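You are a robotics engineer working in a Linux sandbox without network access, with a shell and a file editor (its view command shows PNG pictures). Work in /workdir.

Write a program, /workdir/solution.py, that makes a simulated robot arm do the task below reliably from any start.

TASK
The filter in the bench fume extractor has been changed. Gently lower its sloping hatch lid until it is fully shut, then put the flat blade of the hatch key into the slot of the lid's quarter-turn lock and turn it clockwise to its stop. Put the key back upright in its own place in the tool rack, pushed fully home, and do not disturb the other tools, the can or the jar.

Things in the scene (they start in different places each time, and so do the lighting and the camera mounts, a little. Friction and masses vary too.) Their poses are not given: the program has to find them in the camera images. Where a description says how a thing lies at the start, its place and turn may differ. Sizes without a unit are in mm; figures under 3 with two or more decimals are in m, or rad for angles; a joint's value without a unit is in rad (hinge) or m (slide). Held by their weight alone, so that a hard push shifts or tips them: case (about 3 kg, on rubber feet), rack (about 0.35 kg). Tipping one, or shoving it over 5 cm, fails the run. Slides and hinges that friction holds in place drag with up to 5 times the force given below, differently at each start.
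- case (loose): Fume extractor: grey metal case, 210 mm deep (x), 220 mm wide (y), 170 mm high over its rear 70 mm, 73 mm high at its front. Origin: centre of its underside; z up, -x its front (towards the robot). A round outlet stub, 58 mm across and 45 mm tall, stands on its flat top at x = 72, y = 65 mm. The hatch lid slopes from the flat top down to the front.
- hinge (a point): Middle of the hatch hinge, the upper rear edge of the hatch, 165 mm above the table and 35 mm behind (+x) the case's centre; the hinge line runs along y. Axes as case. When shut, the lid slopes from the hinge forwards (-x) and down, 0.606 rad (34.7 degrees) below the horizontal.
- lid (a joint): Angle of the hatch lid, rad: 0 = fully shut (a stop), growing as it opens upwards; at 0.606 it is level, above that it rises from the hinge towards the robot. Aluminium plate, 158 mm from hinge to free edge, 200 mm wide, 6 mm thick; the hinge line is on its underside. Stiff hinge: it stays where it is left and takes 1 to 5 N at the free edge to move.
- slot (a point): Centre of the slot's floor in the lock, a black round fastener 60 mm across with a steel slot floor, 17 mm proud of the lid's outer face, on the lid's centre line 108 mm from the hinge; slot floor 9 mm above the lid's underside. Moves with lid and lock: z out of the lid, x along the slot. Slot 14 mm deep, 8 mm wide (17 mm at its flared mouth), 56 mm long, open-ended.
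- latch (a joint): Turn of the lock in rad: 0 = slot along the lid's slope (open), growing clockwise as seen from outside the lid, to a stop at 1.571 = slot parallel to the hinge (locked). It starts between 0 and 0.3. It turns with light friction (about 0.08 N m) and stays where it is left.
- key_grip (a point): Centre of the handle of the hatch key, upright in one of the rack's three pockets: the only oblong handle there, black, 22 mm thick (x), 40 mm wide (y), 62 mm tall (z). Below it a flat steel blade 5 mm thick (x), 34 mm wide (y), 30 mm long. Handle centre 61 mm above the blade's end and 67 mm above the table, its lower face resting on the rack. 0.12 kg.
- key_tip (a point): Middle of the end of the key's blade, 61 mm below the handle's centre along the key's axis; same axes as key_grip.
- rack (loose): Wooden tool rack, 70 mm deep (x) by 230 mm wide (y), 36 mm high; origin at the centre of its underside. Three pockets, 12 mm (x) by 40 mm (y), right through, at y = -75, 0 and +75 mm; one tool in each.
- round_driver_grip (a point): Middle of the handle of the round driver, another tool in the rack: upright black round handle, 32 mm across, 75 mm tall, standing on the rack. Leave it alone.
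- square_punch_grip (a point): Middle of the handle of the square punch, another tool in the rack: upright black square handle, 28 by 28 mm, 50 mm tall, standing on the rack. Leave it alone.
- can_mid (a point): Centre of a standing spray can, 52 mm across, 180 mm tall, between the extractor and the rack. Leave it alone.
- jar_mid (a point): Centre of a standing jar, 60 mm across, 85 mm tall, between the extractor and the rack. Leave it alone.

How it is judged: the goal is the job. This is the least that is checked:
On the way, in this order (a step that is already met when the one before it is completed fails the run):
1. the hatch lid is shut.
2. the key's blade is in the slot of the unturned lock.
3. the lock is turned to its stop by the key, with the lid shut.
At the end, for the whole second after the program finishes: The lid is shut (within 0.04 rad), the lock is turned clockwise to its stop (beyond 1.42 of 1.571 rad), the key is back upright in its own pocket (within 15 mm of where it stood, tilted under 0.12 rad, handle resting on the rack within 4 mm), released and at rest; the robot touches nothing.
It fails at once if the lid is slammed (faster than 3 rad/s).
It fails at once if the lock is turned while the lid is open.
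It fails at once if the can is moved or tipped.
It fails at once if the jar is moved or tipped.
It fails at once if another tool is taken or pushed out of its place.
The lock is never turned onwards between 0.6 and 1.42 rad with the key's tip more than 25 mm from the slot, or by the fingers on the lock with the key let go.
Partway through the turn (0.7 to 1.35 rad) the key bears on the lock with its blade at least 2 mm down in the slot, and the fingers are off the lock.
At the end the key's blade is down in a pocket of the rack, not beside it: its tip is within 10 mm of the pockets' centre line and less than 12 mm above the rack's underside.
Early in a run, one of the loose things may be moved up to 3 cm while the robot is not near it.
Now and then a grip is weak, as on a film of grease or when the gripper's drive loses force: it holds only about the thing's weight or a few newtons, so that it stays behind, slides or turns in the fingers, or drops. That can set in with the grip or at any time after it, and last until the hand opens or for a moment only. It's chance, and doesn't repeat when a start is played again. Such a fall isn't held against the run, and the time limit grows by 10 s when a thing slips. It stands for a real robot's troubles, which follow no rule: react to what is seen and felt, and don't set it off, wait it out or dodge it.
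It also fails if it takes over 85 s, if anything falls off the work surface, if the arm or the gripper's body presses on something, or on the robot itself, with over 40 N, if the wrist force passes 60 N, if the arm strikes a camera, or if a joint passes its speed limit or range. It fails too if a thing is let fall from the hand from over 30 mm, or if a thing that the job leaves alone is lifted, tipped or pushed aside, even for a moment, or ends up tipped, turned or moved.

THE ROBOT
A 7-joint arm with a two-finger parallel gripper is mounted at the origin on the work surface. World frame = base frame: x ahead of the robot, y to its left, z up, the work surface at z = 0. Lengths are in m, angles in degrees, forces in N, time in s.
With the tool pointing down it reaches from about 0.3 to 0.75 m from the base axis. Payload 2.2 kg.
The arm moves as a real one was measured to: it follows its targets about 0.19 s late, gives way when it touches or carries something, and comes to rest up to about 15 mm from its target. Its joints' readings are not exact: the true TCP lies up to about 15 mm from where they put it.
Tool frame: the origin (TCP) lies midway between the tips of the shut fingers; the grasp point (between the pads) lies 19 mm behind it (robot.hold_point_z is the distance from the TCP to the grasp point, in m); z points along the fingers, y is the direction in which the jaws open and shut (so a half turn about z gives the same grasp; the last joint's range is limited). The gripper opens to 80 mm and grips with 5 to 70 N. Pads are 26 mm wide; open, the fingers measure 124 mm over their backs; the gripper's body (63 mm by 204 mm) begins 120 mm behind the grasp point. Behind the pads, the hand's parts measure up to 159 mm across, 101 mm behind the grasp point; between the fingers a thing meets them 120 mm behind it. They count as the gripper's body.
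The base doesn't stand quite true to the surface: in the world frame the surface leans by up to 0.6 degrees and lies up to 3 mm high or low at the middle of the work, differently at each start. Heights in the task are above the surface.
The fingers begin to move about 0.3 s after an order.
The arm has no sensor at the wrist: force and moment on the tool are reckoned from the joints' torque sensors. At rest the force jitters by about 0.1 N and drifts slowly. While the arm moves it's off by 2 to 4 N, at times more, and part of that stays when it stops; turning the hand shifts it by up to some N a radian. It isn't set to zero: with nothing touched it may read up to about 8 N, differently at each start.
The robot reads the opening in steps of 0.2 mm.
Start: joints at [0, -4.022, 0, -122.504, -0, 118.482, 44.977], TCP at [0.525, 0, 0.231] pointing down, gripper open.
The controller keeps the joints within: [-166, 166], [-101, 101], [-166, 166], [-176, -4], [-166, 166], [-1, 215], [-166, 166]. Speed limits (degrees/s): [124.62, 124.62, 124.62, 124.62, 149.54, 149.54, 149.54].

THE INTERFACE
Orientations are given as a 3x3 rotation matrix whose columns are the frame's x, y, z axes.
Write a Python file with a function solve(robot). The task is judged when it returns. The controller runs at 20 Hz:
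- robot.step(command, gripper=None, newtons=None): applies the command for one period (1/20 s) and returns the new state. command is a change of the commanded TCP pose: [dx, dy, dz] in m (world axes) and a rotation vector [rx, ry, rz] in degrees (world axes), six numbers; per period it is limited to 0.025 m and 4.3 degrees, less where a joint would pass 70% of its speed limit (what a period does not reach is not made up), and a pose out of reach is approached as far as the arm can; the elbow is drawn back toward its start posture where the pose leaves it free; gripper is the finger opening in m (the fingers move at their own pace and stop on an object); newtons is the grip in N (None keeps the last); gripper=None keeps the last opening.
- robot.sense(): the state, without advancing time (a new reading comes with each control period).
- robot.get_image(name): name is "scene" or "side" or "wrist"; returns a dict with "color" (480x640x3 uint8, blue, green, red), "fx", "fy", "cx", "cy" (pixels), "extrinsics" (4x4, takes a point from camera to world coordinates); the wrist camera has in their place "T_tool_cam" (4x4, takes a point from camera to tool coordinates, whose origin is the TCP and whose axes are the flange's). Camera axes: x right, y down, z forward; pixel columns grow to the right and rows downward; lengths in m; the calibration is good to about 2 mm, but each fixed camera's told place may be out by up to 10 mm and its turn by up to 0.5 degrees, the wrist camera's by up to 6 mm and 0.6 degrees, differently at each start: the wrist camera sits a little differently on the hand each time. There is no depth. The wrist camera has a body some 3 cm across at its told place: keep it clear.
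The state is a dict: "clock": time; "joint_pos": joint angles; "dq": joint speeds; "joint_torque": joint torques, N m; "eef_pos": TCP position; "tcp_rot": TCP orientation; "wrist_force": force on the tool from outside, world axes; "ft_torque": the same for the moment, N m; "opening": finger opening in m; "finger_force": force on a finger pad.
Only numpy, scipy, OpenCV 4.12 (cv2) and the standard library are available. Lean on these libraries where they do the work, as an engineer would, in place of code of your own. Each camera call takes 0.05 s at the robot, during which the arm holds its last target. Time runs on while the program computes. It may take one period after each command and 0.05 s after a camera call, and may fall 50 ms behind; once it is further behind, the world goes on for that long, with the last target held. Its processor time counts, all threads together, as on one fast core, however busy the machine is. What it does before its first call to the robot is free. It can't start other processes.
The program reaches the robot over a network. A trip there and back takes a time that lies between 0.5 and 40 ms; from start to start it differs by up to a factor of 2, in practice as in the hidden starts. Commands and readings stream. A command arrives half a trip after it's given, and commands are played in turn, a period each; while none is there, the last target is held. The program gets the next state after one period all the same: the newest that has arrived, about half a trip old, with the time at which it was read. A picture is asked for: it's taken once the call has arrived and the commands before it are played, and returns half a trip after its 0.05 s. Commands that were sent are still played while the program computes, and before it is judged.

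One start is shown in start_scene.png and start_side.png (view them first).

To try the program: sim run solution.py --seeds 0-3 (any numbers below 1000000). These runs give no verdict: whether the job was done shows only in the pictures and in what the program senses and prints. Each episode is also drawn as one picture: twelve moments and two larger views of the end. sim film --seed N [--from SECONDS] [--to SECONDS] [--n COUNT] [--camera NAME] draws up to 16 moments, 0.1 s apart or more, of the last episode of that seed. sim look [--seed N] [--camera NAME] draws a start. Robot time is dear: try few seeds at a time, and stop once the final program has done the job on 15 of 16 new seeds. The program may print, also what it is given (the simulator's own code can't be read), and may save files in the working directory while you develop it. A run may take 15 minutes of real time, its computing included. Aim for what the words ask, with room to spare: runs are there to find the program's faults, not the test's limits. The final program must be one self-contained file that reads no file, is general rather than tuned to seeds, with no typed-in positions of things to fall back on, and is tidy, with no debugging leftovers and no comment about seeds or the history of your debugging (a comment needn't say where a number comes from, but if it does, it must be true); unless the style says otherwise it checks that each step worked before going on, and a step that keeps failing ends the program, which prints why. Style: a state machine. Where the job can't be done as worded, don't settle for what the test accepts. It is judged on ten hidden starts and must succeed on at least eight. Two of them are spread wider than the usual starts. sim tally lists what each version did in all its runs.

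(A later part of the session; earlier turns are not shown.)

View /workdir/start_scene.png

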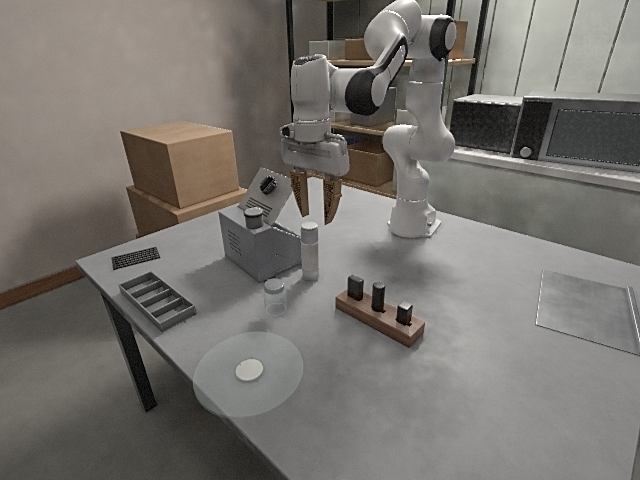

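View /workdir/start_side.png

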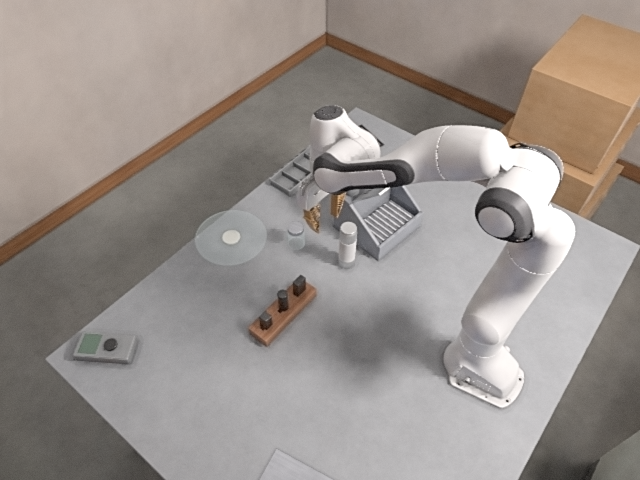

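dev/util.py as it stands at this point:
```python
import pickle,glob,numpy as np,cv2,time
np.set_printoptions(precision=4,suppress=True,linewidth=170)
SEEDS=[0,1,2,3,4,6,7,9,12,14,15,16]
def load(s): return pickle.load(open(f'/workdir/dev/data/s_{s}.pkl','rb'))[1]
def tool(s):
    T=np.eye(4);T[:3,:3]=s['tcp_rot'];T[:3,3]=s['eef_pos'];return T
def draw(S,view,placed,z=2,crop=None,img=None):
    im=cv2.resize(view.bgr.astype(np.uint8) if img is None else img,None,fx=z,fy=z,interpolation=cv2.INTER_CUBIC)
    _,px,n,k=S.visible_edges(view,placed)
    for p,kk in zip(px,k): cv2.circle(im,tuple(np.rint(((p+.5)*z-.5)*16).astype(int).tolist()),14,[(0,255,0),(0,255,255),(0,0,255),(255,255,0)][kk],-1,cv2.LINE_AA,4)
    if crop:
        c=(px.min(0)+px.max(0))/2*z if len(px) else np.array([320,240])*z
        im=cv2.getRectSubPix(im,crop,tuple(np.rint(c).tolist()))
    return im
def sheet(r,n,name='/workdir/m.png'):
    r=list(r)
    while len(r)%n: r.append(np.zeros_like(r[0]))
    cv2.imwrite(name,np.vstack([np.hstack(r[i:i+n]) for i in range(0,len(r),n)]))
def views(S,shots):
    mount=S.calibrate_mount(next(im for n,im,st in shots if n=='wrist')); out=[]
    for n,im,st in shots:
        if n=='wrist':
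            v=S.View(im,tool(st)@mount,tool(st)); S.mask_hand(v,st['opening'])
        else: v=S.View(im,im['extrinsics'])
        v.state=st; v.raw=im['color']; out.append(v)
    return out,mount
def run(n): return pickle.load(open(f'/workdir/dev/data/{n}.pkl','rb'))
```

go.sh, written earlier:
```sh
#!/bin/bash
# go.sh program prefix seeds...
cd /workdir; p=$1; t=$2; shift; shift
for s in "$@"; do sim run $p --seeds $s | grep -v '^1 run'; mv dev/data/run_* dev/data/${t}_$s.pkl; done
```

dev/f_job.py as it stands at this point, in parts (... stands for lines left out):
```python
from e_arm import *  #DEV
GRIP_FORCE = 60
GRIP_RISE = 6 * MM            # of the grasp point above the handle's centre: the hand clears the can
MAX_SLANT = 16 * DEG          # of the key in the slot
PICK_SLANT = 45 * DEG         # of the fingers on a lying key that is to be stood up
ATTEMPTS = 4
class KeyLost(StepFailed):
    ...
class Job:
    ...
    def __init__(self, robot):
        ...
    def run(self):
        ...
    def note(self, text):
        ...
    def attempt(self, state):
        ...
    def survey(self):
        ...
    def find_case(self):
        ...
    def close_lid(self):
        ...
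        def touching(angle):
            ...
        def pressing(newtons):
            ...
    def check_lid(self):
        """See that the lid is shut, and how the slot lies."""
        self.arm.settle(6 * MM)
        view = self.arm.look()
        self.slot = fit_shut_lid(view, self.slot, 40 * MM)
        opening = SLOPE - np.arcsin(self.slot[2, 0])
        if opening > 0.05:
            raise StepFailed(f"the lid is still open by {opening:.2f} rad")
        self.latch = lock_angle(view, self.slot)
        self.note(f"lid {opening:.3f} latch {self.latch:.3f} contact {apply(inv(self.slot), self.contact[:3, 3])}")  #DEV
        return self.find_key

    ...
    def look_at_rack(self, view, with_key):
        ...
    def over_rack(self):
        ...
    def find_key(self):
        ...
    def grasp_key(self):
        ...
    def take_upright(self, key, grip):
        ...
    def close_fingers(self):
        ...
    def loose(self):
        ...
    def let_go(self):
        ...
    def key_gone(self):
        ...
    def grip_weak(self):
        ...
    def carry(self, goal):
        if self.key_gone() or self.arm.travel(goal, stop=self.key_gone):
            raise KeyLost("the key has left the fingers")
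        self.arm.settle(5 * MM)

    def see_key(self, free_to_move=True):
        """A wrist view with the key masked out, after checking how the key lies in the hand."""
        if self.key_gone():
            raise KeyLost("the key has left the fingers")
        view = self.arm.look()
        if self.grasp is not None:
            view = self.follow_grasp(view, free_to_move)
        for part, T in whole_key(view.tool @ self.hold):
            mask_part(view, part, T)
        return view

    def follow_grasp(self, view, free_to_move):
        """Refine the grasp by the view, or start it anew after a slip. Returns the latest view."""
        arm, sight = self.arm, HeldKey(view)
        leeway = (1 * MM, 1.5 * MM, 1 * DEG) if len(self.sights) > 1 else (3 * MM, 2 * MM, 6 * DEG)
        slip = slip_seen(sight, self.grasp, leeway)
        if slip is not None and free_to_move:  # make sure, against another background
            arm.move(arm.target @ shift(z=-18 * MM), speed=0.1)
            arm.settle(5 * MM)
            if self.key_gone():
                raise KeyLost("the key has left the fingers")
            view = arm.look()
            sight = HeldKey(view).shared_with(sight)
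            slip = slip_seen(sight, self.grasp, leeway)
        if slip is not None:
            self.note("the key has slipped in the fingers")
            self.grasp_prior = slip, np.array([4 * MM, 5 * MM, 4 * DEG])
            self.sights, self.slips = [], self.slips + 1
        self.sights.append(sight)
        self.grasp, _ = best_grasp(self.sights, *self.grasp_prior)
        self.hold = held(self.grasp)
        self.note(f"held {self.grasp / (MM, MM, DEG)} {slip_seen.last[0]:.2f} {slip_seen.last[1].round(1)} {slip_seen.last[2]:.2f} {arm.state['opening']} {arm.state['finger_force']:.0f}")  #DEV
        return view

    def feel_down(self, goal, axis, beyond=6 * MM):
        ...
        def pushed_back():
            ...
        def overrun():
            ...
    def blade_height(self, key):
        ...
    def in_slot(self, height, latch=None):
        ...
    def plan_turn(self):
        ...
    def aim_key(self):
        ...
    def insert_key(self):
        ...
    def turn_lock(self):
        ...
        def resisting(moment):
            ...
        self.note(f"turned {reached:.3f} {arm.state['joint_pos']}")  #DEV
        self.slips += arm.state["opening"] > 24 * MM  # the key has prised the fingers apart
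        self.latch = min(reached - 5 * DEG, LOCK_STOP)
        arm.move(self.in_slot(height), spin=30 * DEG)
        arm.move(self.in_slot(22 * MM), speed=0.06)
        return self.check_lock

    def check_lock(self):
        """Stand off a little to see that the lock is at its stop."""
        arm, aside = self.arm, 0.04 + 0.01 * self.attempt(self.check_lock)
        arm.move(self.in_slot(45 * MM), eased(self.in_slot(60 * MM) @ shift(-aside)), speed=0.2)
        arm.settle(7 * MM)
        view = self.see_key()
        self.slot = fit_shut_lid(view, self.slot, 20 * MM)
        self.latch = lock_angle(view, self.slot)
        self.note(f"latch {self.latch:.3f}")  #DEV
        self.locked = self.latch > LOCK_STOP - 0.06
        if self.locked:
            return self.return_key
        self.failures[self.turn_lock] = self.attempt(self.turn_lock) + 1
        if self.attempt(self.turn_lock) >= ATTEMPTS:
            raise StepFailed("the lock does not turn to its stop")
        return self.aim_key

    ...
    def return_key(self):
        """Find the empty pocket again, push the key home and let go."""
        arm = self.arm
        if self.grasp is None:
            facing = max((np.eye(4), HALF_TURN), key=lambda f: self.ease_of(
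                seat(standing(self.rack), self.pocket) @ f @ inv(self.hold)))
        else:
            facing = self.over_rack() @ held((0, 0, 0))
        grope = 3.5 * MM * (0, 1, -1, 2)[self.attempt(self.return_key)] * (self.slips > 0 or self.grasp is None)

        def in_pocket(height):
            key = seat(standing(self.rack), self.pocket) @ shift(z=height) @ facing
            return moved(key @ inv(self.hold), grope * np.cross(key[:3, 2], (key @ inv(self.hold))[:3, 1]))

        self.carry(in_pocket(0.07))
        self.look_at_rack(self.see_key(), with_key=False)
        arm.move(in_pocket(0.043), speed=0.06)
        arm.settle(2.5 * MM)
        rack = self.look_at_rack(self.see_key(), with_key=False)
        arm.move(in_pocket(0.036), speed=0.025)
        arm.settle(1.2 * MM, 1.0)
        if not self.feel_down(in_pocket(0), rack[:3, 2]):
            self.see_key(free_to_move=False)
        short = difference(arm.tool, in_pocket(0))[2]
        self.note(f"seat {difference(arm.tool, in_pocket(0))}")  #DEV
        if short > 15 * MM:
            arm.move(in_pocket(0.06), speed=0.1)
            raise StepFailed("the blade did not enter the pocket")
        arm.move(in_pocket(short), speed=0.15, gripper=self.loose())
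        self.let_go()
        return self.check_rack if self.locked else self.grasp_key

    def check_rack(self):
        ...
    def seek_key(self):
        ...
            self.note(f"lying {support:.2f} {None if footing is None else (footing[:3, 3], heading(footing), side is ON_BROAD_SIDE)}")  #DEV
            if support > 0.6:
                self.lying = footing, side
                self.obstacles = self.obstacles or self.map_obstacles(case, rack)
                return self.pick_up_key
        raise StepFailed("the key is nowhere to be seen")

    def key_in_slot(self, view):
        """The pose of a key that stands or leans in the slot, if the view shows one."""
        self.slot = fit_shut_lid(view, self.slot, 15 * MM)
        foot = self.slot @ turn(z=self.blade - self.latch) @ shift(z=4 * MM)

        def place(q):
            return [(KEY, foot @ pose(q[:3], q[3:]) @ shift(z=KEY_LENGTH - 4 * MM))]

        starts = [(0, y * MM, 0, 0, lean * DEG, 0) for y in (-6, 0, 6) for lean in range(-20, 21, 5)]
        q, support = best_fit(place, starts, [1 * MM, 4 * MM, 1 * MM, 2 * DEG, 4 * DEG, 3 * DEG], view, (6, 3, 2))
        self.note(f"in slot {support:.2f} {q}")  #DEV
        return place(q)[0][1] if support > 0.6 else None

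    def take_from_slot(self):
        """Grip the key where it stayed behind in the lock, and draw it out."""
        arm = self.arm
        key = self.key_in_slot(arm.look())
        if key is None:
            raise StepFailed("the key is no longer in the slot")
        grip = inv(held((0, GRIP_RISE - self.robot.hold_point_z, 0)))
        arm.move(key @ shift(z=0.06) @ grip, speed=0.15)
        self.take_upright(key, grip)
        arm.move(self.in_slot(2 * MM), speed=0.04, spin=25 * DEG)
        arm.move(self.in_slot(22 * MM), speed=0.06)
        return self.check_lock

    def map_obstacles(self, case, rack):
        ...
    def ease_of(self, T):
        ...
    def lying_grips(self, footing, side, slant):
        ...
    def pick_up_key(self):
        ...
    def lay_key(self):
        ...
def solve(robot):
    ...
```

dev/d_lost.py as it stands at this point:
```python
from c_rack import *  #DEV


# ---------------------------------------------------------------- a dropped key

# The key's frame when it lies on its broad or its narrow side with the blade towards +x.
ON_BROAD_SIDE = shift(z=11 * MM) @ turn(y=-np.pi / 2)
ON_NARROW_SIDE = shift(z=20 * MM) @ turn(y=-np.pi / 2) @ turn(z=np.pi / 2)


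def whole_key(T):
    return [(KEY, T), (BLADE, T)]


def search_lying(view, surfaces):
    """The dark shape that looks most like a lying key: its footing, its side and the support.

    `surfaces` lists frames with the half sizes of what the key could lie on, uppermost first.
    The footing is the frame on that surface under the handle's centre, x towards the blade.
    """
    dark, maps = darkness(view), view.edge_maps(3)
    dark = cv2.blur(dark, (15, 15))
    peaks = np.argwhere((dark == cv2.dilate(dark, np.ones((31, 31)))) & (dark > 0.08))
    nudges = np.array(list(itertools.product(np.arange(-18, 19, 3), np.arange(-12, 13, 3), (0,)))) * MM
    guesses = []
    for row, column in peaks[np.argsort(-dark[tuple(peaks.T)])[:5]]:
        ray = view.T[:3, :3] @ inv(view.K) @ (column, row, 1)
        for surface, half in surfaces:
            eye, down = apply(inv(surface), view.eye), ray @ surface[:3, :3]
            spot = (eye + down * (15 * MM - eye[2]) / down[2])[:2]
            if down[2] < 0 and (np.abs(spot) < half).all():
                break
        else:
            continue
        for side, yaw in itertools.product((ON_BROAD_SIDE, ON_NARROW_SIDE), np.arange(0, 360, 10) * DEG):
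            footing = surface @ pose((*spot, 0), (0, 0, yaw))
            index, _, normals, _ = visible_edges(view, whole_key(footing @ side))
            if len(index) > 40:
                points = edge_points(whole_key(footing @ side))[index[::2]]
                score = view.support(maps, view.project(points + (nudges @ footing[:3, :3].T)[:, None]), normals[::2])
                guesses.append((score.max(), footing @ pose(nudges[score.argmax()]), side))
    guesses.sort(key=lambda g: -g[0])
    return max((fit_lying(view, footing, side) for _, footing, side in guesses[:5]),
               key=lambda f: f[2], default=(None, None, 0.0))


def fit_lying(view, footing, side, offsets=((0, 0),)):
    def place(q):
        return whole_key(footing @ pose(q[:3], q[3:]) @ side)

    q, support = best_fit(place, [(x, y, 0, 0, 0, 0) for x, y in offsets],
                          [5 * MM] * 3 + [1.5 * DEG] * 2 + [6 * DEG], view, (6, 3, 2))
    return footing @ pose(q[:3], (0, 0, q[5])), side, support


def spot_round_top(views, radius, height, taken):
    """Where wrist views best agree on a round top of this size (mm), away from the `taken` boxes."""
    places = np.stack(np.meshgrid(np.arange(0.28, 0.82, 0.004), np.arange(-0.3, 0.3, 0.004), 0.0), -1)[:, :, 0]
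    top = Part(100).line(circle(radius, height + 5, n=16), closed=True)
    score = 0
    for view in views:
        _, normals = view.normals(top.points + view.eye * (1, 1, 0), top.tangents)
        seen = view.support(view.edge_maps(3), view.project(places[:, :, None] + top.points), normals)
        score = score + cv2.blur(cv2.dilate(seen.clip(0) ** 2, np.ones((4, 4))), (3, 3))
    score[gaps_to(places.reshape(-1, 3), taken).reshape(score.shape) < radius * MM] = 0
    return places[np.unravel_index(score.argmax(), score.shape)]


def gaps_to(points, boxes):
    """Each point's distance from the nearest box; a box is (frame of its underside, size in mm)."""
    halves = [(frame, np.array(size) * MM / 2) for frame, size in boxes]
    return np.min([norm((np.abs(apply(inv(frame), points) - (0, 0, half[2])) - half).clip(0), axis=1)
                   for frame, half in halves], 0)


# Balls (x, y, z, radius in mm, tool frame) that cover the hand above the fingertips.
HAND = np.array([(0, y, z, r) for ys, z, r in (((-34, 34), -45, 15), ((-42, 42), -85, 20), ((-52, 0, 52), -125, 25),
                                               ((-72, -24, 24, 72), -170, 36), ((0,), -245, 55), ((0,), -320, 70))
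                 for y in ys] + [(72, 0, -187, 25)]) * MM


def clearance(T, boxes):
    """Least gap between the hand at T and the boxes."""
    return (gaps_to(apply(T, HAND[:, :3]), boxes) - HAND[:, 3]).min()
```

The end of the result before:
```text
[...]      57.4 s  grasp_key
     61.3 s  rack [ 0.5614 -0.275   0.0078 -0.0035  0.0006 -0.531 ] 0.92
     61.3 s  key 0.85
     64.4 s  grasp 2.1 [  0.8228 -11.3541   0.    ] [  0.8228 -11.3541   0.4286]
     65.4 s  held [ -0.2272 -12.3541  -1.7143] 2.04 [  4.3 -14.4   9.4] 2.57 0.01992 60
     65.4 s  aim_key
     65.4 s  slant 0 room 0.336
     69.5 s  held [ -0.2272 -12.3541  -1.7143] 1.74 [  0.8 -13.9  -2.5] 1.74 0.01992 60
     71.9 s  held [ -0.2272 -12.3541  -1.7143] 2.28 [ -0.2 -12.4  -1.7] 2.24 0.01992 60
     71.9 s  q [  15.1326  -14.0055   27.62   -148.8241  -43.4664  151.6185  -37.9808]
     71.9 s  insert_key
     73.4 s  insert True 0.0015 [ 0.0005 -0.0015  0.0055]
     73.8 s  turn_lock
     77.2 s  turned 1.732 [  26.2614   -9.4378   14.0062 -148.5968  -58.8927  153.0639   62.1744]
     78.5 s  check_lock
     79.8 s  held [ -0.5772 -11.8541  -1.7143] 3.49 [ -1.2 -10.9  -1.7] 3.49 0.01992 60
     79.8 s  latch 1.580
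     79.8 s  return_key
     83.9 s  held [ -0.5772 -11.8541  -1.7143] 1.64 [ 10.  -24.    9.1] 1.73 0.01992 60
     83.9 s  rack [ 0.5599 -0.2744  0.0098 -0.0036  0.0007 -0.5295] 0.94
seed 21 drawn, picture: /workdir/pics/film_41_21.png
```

```bash
cd /workdir/dev; cat > t16.py <<'E'
import f_job as S
from f_job import *
from util import *
log,shots,ex=run('f_21')
V,mount=views(S,shots)
vs=[v for v in V if v.state['tag']=='return_key' and v.state['clock']<56]
g=[s for t,T,s in log if t=='pick_up_key' and s['finger_force']>50][1]
footing=pose((0.3208,0.3844,0.007-0.0034),(0,0,-0.0957))
hold=inv(tool(g))@footing@ON_BROAD_SIDE; hold[1,3]=0
print(hold)
r=[]
for v in vs:
    def place(q): return whole_key(v.tool@hold@pose((q[0],0,q[1]),(0,q[2],0)))
    t=time.process_time()
    q,s=best_fit(place,[(x*MM,z*MM,0) for x in (-3,3) for z in (-8,0,8)],[3*MM,6*MM,1*DEG],v,(8,4,2))
    print(q/(MM,MM,DEG),s,time.process_time()-t)
    r.append(draw(S,v,place(q*0),2,(500,500))); r.append(draw(S,v,place(q),2,(500,500)))
sheet(r,4)
E
python3 t16.py
```

View /workdir/m.png

```text
[[-0.71    0.0082  0.7041  0.0065]
 [ 0.0056  1.     -0.006   0.    ]
 [-0.7042 -0.0003 -0.71   -0.0094]
 [ 0.      0.      0.      1.    ]]
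[3.1568 0.4056 0.0373] 0.9193548387096774 0.052699045
[ 4.8464  2.2662 -1.1142] 0.8524590163934426 0.0554824089999999
[3.2065 0.5798 0.1315] 0.8852459016393442 0.05424226200000004
[3.0446 0.2443 0.0479] 0.9193548387096774 0.055792626999999984
[ 2.4771 -0.6811  0.3099] 0.7741935483870968 0.055939143000000024
```

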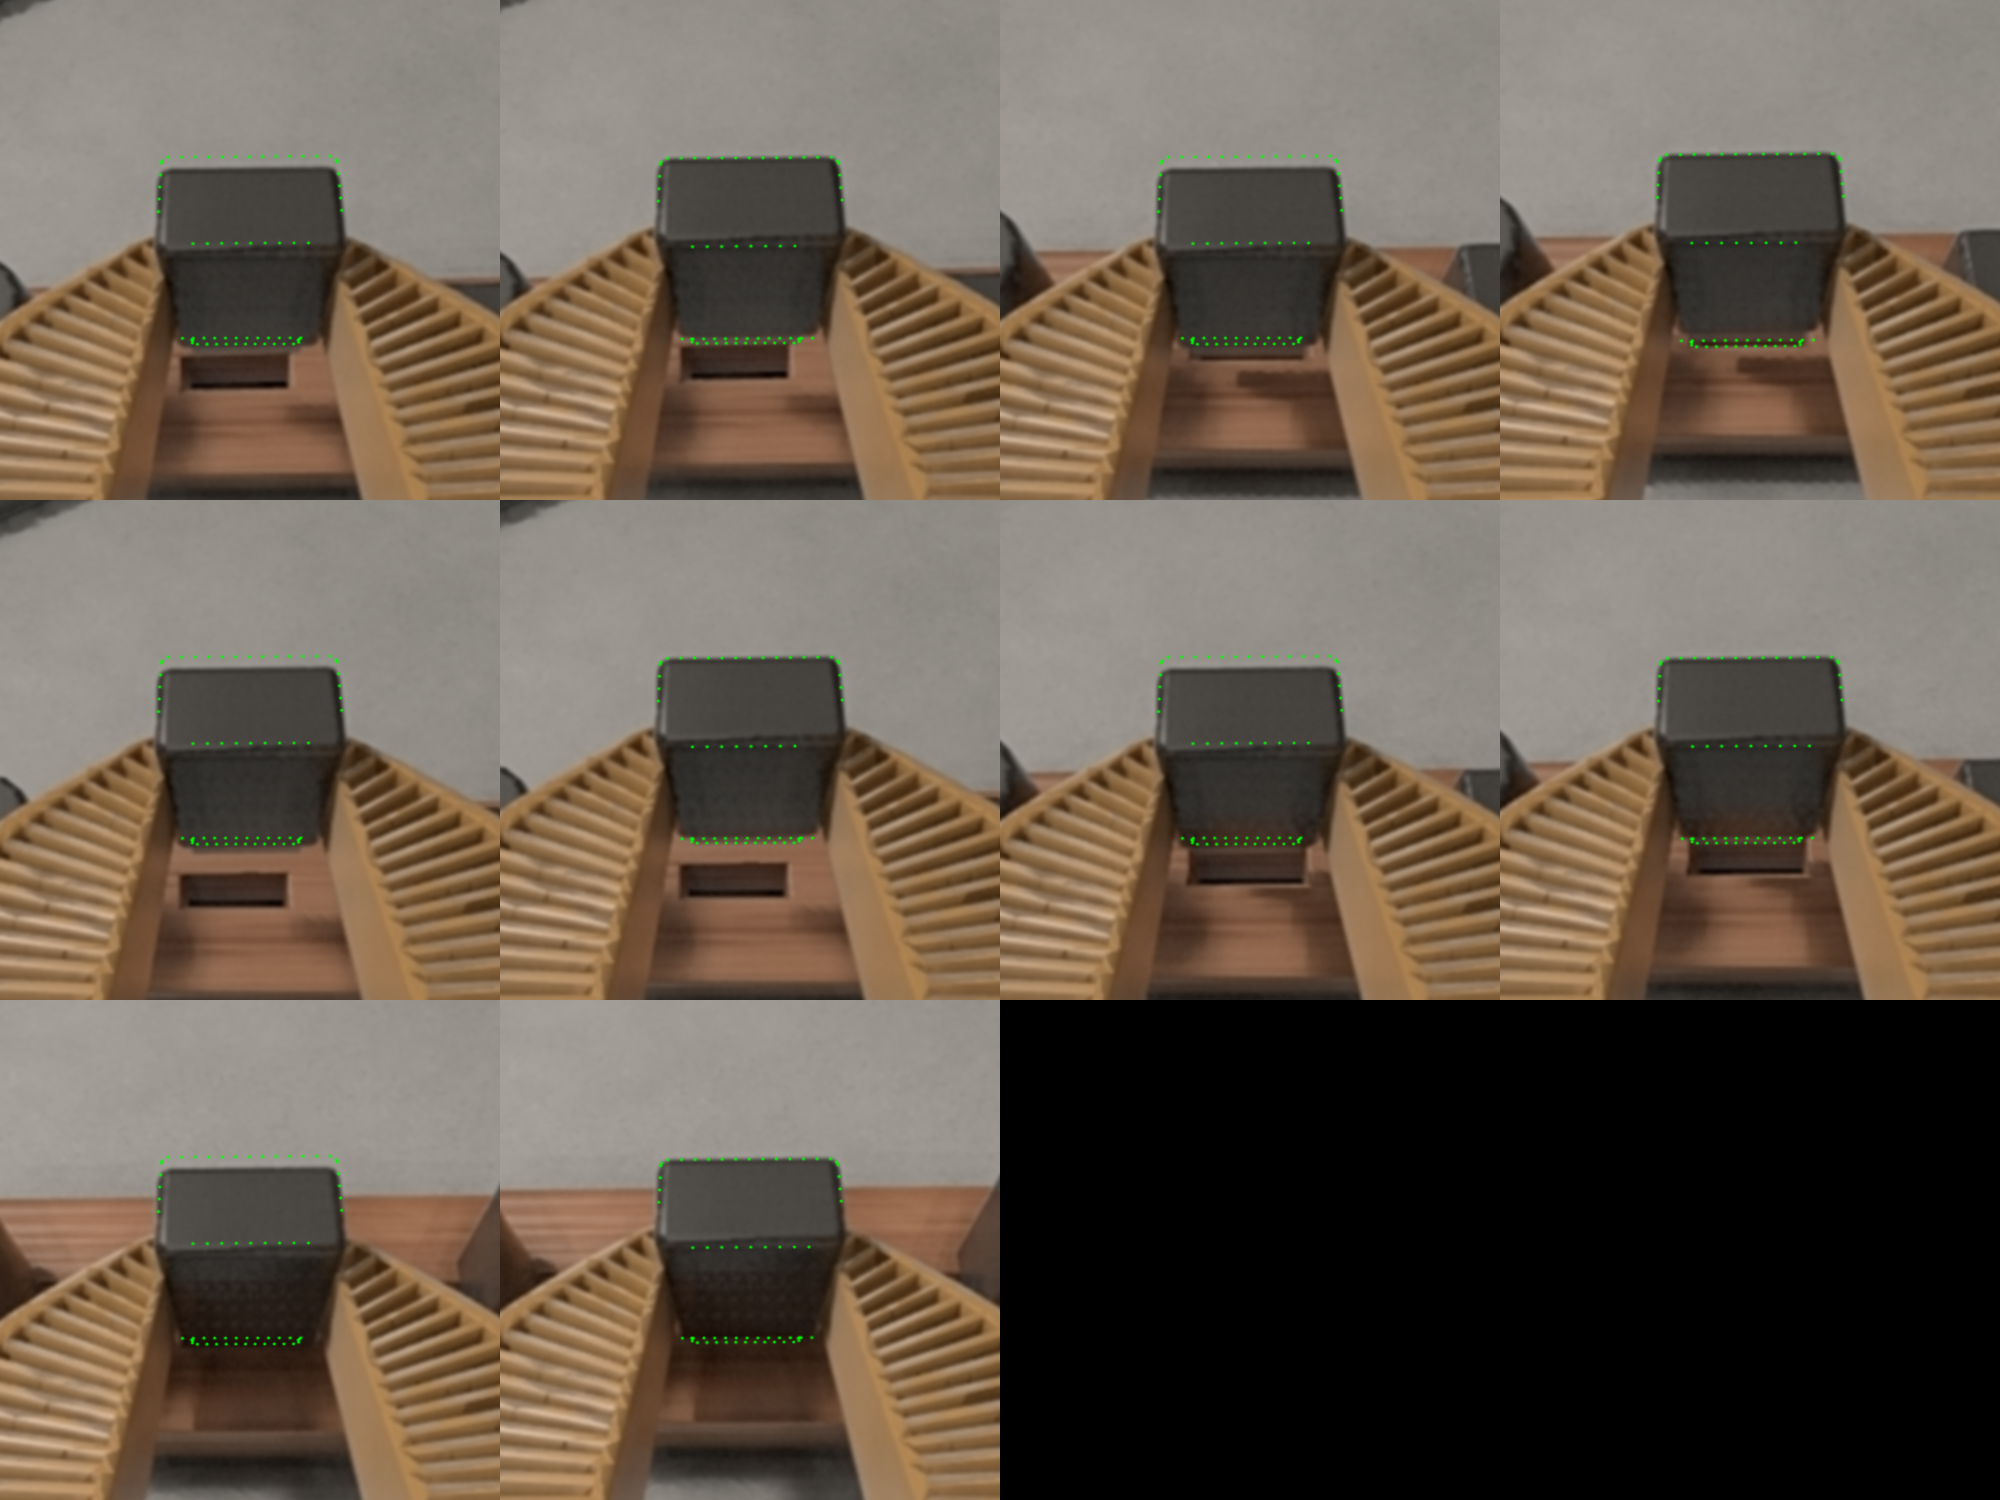

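```bash
cd /workdir/dev; python3 - <<'E'
s=open('f_job.py').read()
s=s.replace('''        if self.grasp is not None:
            view = self.follow_grasp(view, free_to_move)
''','''        if self.grasp is None:
            self.hold = fit_held(view, self.hold)
        else:
            view = self.follow_grasp(view, free_to_move)
''')
s=s.replace("if not self.feel_down(in_pocket(0), rack[:3, 2]):","if not self.feel_down(in_pocket(0), rack[:3, 2], 10 * MM):")
open('f_job.py','w').write(s)
s=open('d_lost.py').read()
s=s.replace('''def spot_round_top''','''def fit_held(view, hold):
    """Refine the pose in the tool frame of a key that was picked up lying."""
    def refined(q):
        return displaced(hold, np.array([q[0], 0, q[1], 0, q[2], 0]))

    q, support = best_fit(lambda q: whole_key(view.tool @ refined(q)), [(x * MM, 0, 0) for x in (0, -4, 4)],
                          [3 * MM, 3 * MM, 0.5 * DEG], view, (8, 4, 2))
    return refined(q) if support > 0.7 else hold


def spot_round_top''')
open('d_lost.py','w').write(s)
E
echo "('turn_lock',3.3,'open',40)" > plan.txt; ./go.sh dev/x4.py f 20 | tail -n +17 | cut -c1-200
echo "('aim_key',0.3,'weak',1000)" > plan.txt; ./go.sh dev/x4.py g 23 | tail -n +14 | cut -c1-200
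```

```text
     22.6 s  aim_key
     22.6 s  slant 0 room 0.407
     26.8 s  held [  1.4093 -12.8403  -1.2857] 3.28 [  1.6 -13.8  -1. ] 3.10 0.01992 60
     28.3 s  held [  1.0593 -12.3403  -1.2857] 3.54 [  0.9 -12.8  -1.3] 3.35 0.01992 60
     28.3 s  q [ -33.9669    0.2835  -15.3331 -133.7464   52.3238  141.8261  -51.7429]
     28.3 s  insert_key
     30.1 s  insert True 0.0008 [-0.0022 -0.0001  0.0048]
     30.5 s  turn_lock
     34.0 s  turned 1.722 [ -44.4323    2.6484   -1.6953 -133.798    53.5957  146.5788   42.7441]
     35.2 s  check_lock
     36.7 s  check_lock failed: the key has left the fingers
     36.7 s  seek_key
     38.0 s  in slot 0.83 [ 0.0002  0.0056 -0.     -0.0088  0.0187 -0.005 ]
     38.0 s  take_from_slot
     38.5 s  in slot 0.82 [ 0.0002  0.0053 -0.     -0.012   0.0153 -0.0065]
     44.9 s  take_from_slot failed: the fingers have no firm grip on the handle
     44.9 s  seek_key
     46.0 s  in slot 0.47 [ 0.0001 -0.0012  0.      0.0085  0.0349  0.003 ]
     48.7 s  lying 0.66 (array([ 0.3696, -0.3137,  0.0057]), np.float64(0.8124322214722939), True)
     48.7 s  can [ 0.424 -0.08 ] jar [ 0.544 -0.072]
     48.7 s  pick_up_key
     48.7 s  pick slant 0.79 way 0 ease 0.012
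     53.2 s  close 0.91 [ 0.3713 -0.3087  0.0021] 0.9059409553853033
     55.4 s  touch [ 0.0007 -0.0008 -0.0025  0.0021 -0.0068  0.0034]
     57.1 s  return_key
     62.5 s  rack [ 0.5096  0.1829  0.0042 -0.0007 -0.0023  0.3667] 0.84
     64.0 s  rack [ 0.5078  0.1858  0.005   0.0013 -0.0025  0.3796] 0.93
     66.6 s  seat [ 0.0037  0.0007 -0.0038  0.0043 -0.0096 -0.0082]
     68.1 s  grasp_key
     71.9 s  rack [ 0.5171  0.1792  0.0068 -0.0055 -0.0036  0.3736] 0.89
     71.9 s  key 0.69
     75.2 s  grasp 1.6 [ -2.6152 -13.5594   0.    ] [  0.8848 -15.0594   1.7143]
     77.0 s  held [ -1.5652 -13.0594  -1.7143] 1.50 [ -2.1 -12.1  -2. ] 1.88 0.02016 59
     77.0 s  aim_key
     77.0 s  slant 0 room 0.402
     82.1 s  held [ -1.9152 -12.5594  -1.7143] 2.87 [ -2.1 -13.1  -1.7] 2.85 0.02016 59
     83.7 s  held [ -1.9152 -13.0594  -1.7143] 2.71 [-5.9 -5.1  2.8] 2.85 0.02016 59
     83.7 s  q [ -37.9039   -0.6483  -10.0593 -134.5924   50.9863  144.5461   35.7003]
     83.7 s  insert_key
seed 20 drawn, picture: /workdir/pics/film_42_20.png
     18.2 s  key 0.72
     20.8 s  grasp 7.7 [  0.2365 -13.4823   0.    ] [  0.2365 -13.9823  -1.2857]
     21.8 s  held [  0.2365 -13.4823  -1.7143] 2.27 [  5.2 -18.5   3.2] 2.63 0.01992 60
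     21.8 s  aim_key
     21.8 s  slant 0 room 0.397
     27.2 s  held [ -0.1135 -12.9823  -1.7143] 1.31 [ -0.3 -16.5 -10.7] 1.79 0.021840000000000002 5
     27.2 s  return_key
     31.4 s  held [ -0.1135 -12.9823  -1.7143] 2.79 [ -0.6 -11.5  -1.7] 2.79 0.021840000000000002 5
     31.4 s  rack [ 0.5386 -0.3153  0.0127 -0.0023 -0.0001 -0.5659] 0.87
     32.5 s  held [ -0.1135 -12.9823  -1.7143] 2.29 [ -0.6 -11.5  -1.7] 2.39 0.021840000000000002 5
     32.5 s  rack [ 0.5389 -0.3142  0.0117 -0.      0.0004 -0.5679] 0.92
     35.1 s  seat [ 0.0008  0.0015 -0.      0.0005 -0.0017 -0.0001]
     36.6 s  grasp_key
     37.5 s  rack [ 0.5388 -0.3154  0.0117  0.0004 -0.004  -0.5676] 0.91
     37.5 s  key 0.74
     41.0 s  grasp 7.9 [ -0.2022 -11.7404   0.    ] [  0.1478 -11.7404   1.2857]
     42.0 s  held [ -2.3022 -11.7404  -2.5714] 1.82 [  3.6 -17.7   3.5] 2.38 0.01992 60
     42.0 s  aim_key
     42.0 s  slant 0 room 0.395
     45.9 s  held [ -2.3022 -11.2404  -2.1429] 1.59 [ -6.8  -8.7 -11.6] 1.89 0.01992 60
     47.3 s  held [ -2.3022 -11.2404  -2.1429] 1.64 [ -3.3 -11.2  -6.6] 1.95 0.01992 60
     47.3 s  q [  22.7355   -2.3695   18.1961 -136.5417  -50.4723  144.9783  -28.4414]
     47.3 s  insert_key
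     49.0 s  insert True 0.0017 [-0.0007  0.0009  0.0058]
     49.4 s  turn_lock
     52.4 s  turned 1.692 [  36.7426    0.6304    1.895  -136.9196  -60.3186  149.7569   62.006 ]
     53.6 s  check_lock
     55.0 s  held [ -2.6522 -10.7404  -2.1429] 3.80 [ -2.8 -11.2  -2.9] 3.73 0.01992 60
     55.0 s  latch 1.580
     55.0 s  return_key
     59.1 s  held [ -2.3022 -11.7404  -2.5714] 2.48 [ -2.7 -10.7  -2.9] 2.44 0.01992 60
     59.1 s  rack [ 0.5389 -0.315   0.0126 -0.0011  0.0004 -0.5767] 0.89
     60.3 s  held [ -2.3022 -11.7404  -2.5714] 2.26 [ -2.8 -10.2  -2.6] 2.30 0.01992 60
     60.3 s  rack [ 0.5393 -0.3144  0.0114 -0.0003  0.     -0.5757] 0.87
     63.2 s  seat [ 0.0008  0.0013  0.0008  0.0013 -0.002  -0.0009]
     64.8 s  check_rack
     65.6 s  rack [ 0.5392 -0.3151  0.012  -0.0023 -0.0027 -0.5749] 0.91
     65.6 s  seated 0.71 [-0.0003  0.0005 -0.0001 -0.0022 -0.0012 -0.0085]
     65.6 s  done: lid shut, lock turned, key back in its pocket
seed 23 drawn, picture: /workdir/pics/film_43_23.png
```

```bash
cd /workdir/dev; python3 - <<'E'
import f_job as S
from util import *
log,shots,ex=run('f_20')
for t,T,s in log[::3]:
    if 38<s['clock']<44.2: print(round(s['clock'],2),s['eef_pos'],round(s['opening'],4),round(s['finger_force'],1),s['wrist_force'],s['joint_pos'][6])
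V,mount=views(S,shots)
sheet([v.raw for v in V if 35<v.state['clock']<47],3)
E
cd ..; sim film --seed 20 --from 37 --to 45 --n 12 --camera side
```

View /workdir/m.png

```text
38.92 [ 0.41   -0.3386  0.2332] 0.0799 0.0 [ 5.2031 -1.7335  1.4851] 42.00149332479712
39.08 [ 0.4099 -0.3386  0.2332] 0.0799 0.0 [ 4.8966 -2.0954  1.4733] 42.00273041862722
39.23 [ 0.4091 -0.3396  0.2319] 0.0799 0.0 [ 5.23   -2.9208  2.0492] 42.0030981534422
39.38 [ 0.4101 -0.3475  0.226 ] 0.0799 0.0 [ 5.1    -2.3152  2.3643] 41.72340909432521
39.52 [ 0.4166 -0.3615  0.2178] 0.0799 0.0 [ 3.3364 -3.0839  3.8833] 40.33767706339146
39.67 [ 0.4239 -0.373   0.2089] 0.0799 0.0 [ 4.8103 -2.2761  2.3693] 39.157683965757165
39.83 [ 0.43   -0.3786  0.2029] 0.0799 0.0 [ 6.1314 -3.8606  4.8832] 38.18877382087773
39.98 [ 0.4372 -0.3793  0.1971] 0.0698 0.0 [ 6.6147 -3.1669  3.0916] 36.80698918545906
40.12 [ 0.4456 -0.376   0.189 ] 0.0554 6.4 [-2.8935 -3.9183 10.0857] 35.51955174389438
40.27 [ 0.4457 -0.3813  0.1872] 0.0521 7.9 [-5.8417 -4.7829 13.2164] 34.62996165141632
40.42 [ 0.4558 -0.3773  0.1806] 0.0521 0.0 [ 5.4225 -4.4761  3.9146] 33.37782467622148
40.58 [ 0.4688 -0.3693  0.1623] 0.0521 0.0 [ 6.1858 -3.4134  1.4961] 32.77835491169002
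40.73 [ 0.474  -0.3685  0.1513] 0.0521 0.0 [ 6.9507 -3.7711  3.0267] 32.5617116250155
40.88 [ 0.4745 -0.3725  0.1499] 0.0521 0.0 [ 5.1672 -3.6159  2.8264] 32.436922982988285
41.02 [ 0.4741 -0.377   0.1517] 0.0521 0.0 [ 5.8452 -2.3052  3.0355] 32.40216104709239
41.17 [ 0.4724 -0.3805  0.1535] 0.0521 0.0 [ 5.9287 -3.8016  3.1294] 32.30250526409907
41.33 [ 0.4716 -0.383   0.1569] 0.0521 0.0 [ 5.319  -2.6358  1.0612] 32.281148791791495
41.48 [ 0.4721 -0.3834  0.1603] 0.0521 0.0 [ 5.737  -2.7216  2.0691] 32.28261073601611
41.62 [ 0.4717 -0.3808  0.1612] 0.0521 0.0 [ 6.2463 -3.1826  1.8889] 32.281429260822
41.77 [ 0.4702 -0.3772  0.1603] 0.0521 0.0 [ 6.8208 -3.7022  1.8302] 32.28306674723156
41.92 [ 0.4687 -0.3747  0.159 ] 0.0521 0.0 [ 6.3284 -4.2661  2.2239] 32.28215432964015
42.13 [ 0.4676 -0.3741  0.158 ] 0.0521 0.0 [ 5.3451 -4.25    1.8967] 32.281345324187704
42.28 [ 0.4672 -0.3746  0.158 ] 0.0521 0.0 [ 4.7867 -3.9847  2.534 ] 32.28329409835148
42.43 [ 0.4659 -0.3772  0.1587] 0.0521 0.0 [ 6.6143 -2.8676  2.0241] 32.28169209389769
42.58 [ 0.4658 -0.3814  0.1614] 0.0521 0.0 [ 5.4986 -2.7488  2.7325] 32.28193339473722
42.73 [ 0.4672 -0.3839  0.1632] 0.0521 0.0 [ 4.5681 -1.2205  2.817 ] 32.2836440756481
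42.88 [ 0.4692 -0.3853  0.1626] 0.042 0.0 [ 5.5258 -2.9351  3.7234] 32.28154897675669
43.03 [ 0.4708 -0.3865  0.1601] 0.0271 0.0 [ 5.7756 -3.3351  2.3428] 32.28271686329775
43.18 [ 0.4716 -0.3877  0.1574] 0.0122 0.0 [ 5.2353 -3.9835  2.2778] 32.28184389454049
43.33 [ 0.4719 -0.3885  0.1559] 0.001 0.0 [ 4.4804 -3.0852  3.7222] 32.28296826169807
43.48 [ 0.4719 -0.3886  0.1558] 0.0005 0.0 [ 4.5367 -3.7917  3.1336] 32.28272942042083
43.63 [ 0.472  -0.3885  0.1558] 0.0005 0.0 [ 4.8439 -3.5286  3.1246] 32.282451453700034
43.78 [ 0.4721 -0.3884  0.1559] 0.0005 0.0 [ 5.2501 -3.6067  2.4757] 32.309466830727295
43.93 [ 0.4722 -0.3882  0.1559] 0.0005 0.0 [ 4.8934 -2.8845  2.3696] 32.39400530799848
44.08 [ 0.4723 -0.3881  0.1559] 0.0022 0.0 [ 5.3526 -2.9157  2.8898] 32.423066694445005
picture: /workdir/pics/part_2_20.png
```

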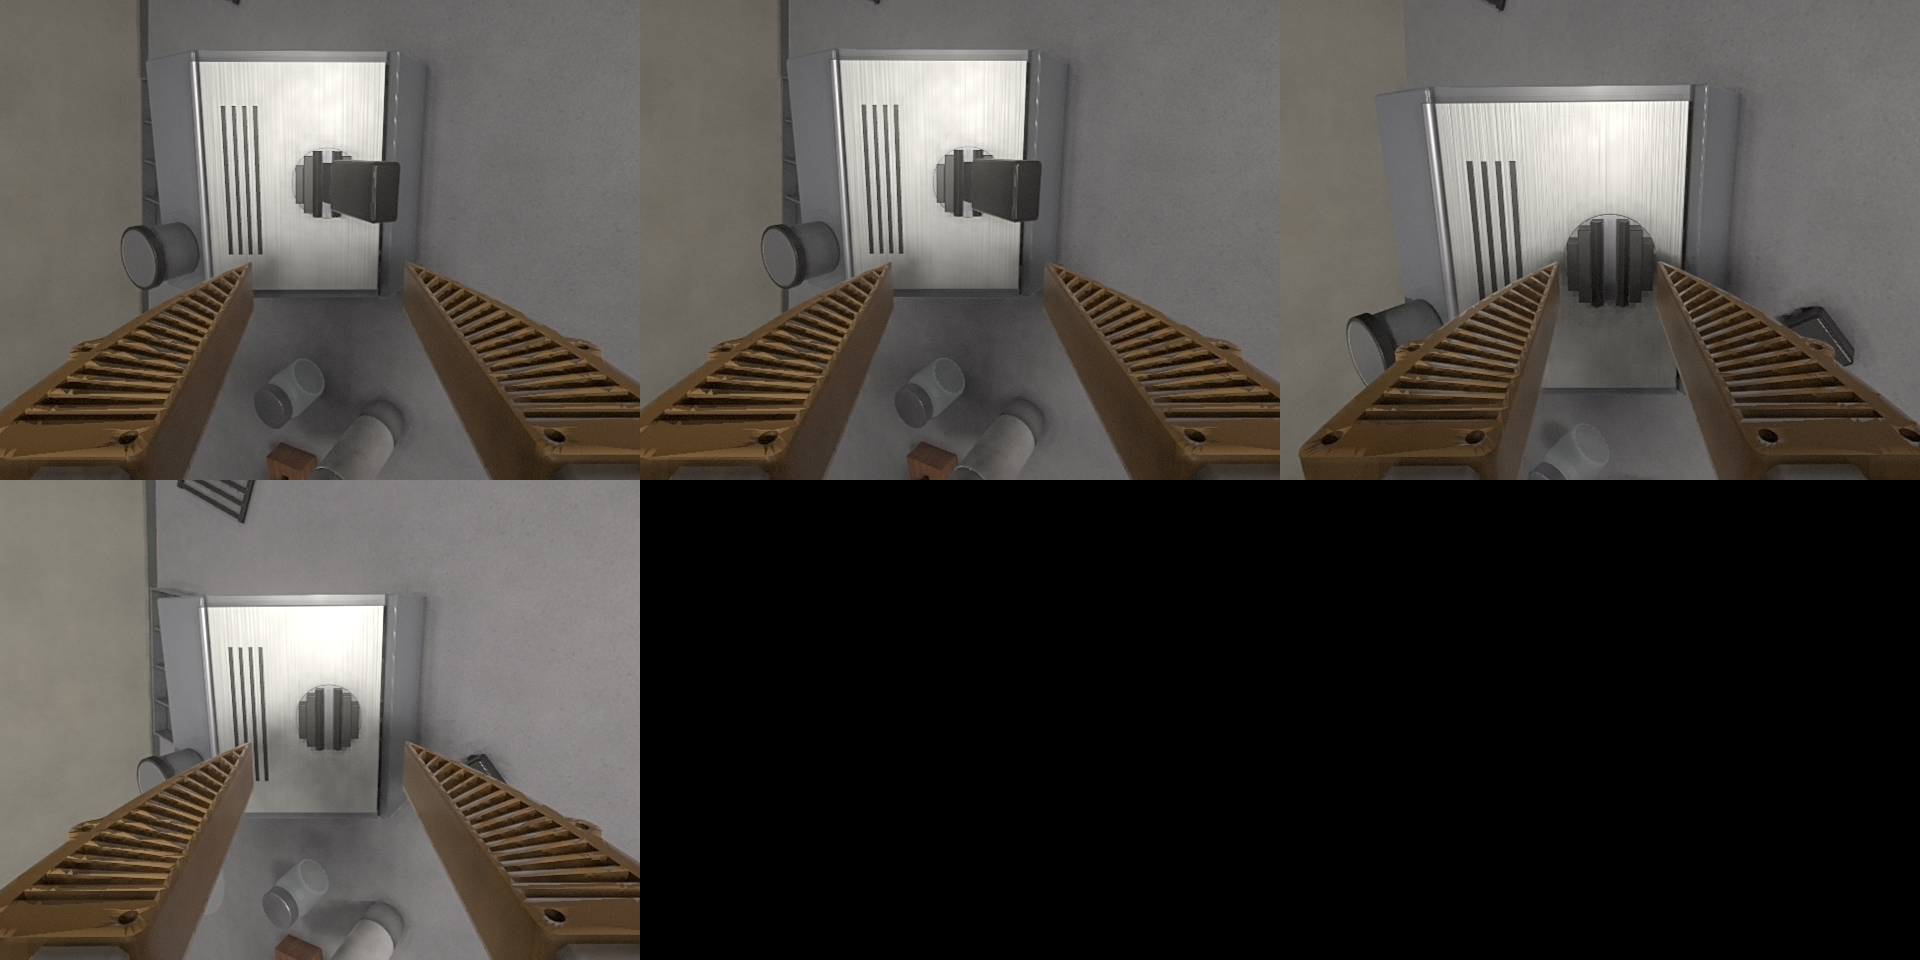

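```bash
cd /workdir/dev; python3 - <<'E'
s=open('f_job.py').read()
old=s[s.index("    def key_in_slot"):s.index("    def take_from_slot")]
s=s.replace(old,'''    def key_in_slot(self, view):
        """The pose of a key that leans in the slot, downhill as its weight has it, if the view shows one."""
        self.slot = fit_shut_lid(view, self.slot, 15 * MM)
        foot = self.slot @ turn(z=self.blade - self.latch) @ shift(z=4 * MM)

        def place(q):
            return [(KEY, foot @ pose(q[:3], q[3:]) @ shift(z=KEY_LENGTH - 4 * MM))]

        leans = -np.sign(foot[2, 0]) * np.arange(11, 28, 4) * DEG
        starts = [(0, y * MM, 0, 0, lean, 0) for y in (-6, 0, 6) for lean in leans]
        q, support = best_fit(place, starts, [1 * MM, 4 * MM, 1 * MM, 2 * DEG, 2 * DEG, 3 * DEG], view, (6, 3, 2))
        self.note(f"in slot {support:.2f} {q}")  #DEV
        return place(q)[0][1] if support > 0.68 else None

''')
s=s.replace('''            arm.settle(5 * MM)
            if self.key_in_slot(arm.look()) is not None:
                return self.take_from_slot
''','''            arm.settle(5 * MM)
            view = arm.look()
            if self.key_in_slot(view) is not None:
                return self.take_from_slot
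            self.read_lock(view)
''')
s=s.replace('''        self.latch = lock_angle(view, self.slot)
        self.note(f"latch {self.latch:.3f}")  #DEV
        self.locked = self.latch > LOCK_STOP - 0.06
        if self.locked:''','''        self.read_lock(view)
        if self.locked:''')
s=s.replace('''    def check_lock(self):''','''    def read_lock(self, view):
        self.latch = lock_angle(view, self.slot)
        self.locked = self.latch > LOCK_STOP - 0.06
        self.note(f"latch {self.latch:.3f}")  #DEV

    def check_lock(self):''')
open('f_job.py','w').write(s)
E
cat > t17.py <<'E'
import f_job as S
from f_job import *
from util import *
log,shots,ex=run('f_20')
V,mount=views(S,shots)
class R:
    def sense(s): return log[0][2]
j=Job(R())
fc=[v for v in V if v.state['tag']=='find_case']
p,_=search_case([v for v in fc if v.tool is not None][-1],[fc[-1]])
slot=fit_shut_lid([v for v in V if v.state['tag']=='check_lid'][0],lid_frame(standing(p),0)@SLOT,0.04)
r=[]
for v in [v for v in V if 35<v.state['clock']<47]:
  for b in (np.pi/2,):
    j.slot=slot; j.latch=1.571; j.blade=b
    k=j.key_in_slot(v); print(lock_angle(v,j.slot) if k is None else '')
    r.append(draw(S,v,[(LID_CLOSE_UP,j.slot@inv(SLOT))]+([] if k is None else [(KEY,k)]),2,(600,600)))
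sheet(r,2)
E
python3 t17.py
```

View /workdir/m.png

```text
  0.1 s  in slot 0.85 [-0.0007 -0.0024  0.0001  0.0064 -0.4505 -0.0396]

  0.1 s  in slot 0.81 [-0.     -0.0027  0.     -0.0009 -0.4616 -0.0385]

  0.1 s  in slot 0.37 [ 0.0011 -0.0064 -0.      0.0042 -0.3636  0.0003]
1.5800000000000018
  0.1 s  in slot 0.50 [-0.0004 -0.0052  0.0001 -0.0044 -0.3062  0.0056]
1.5800000000000018
```

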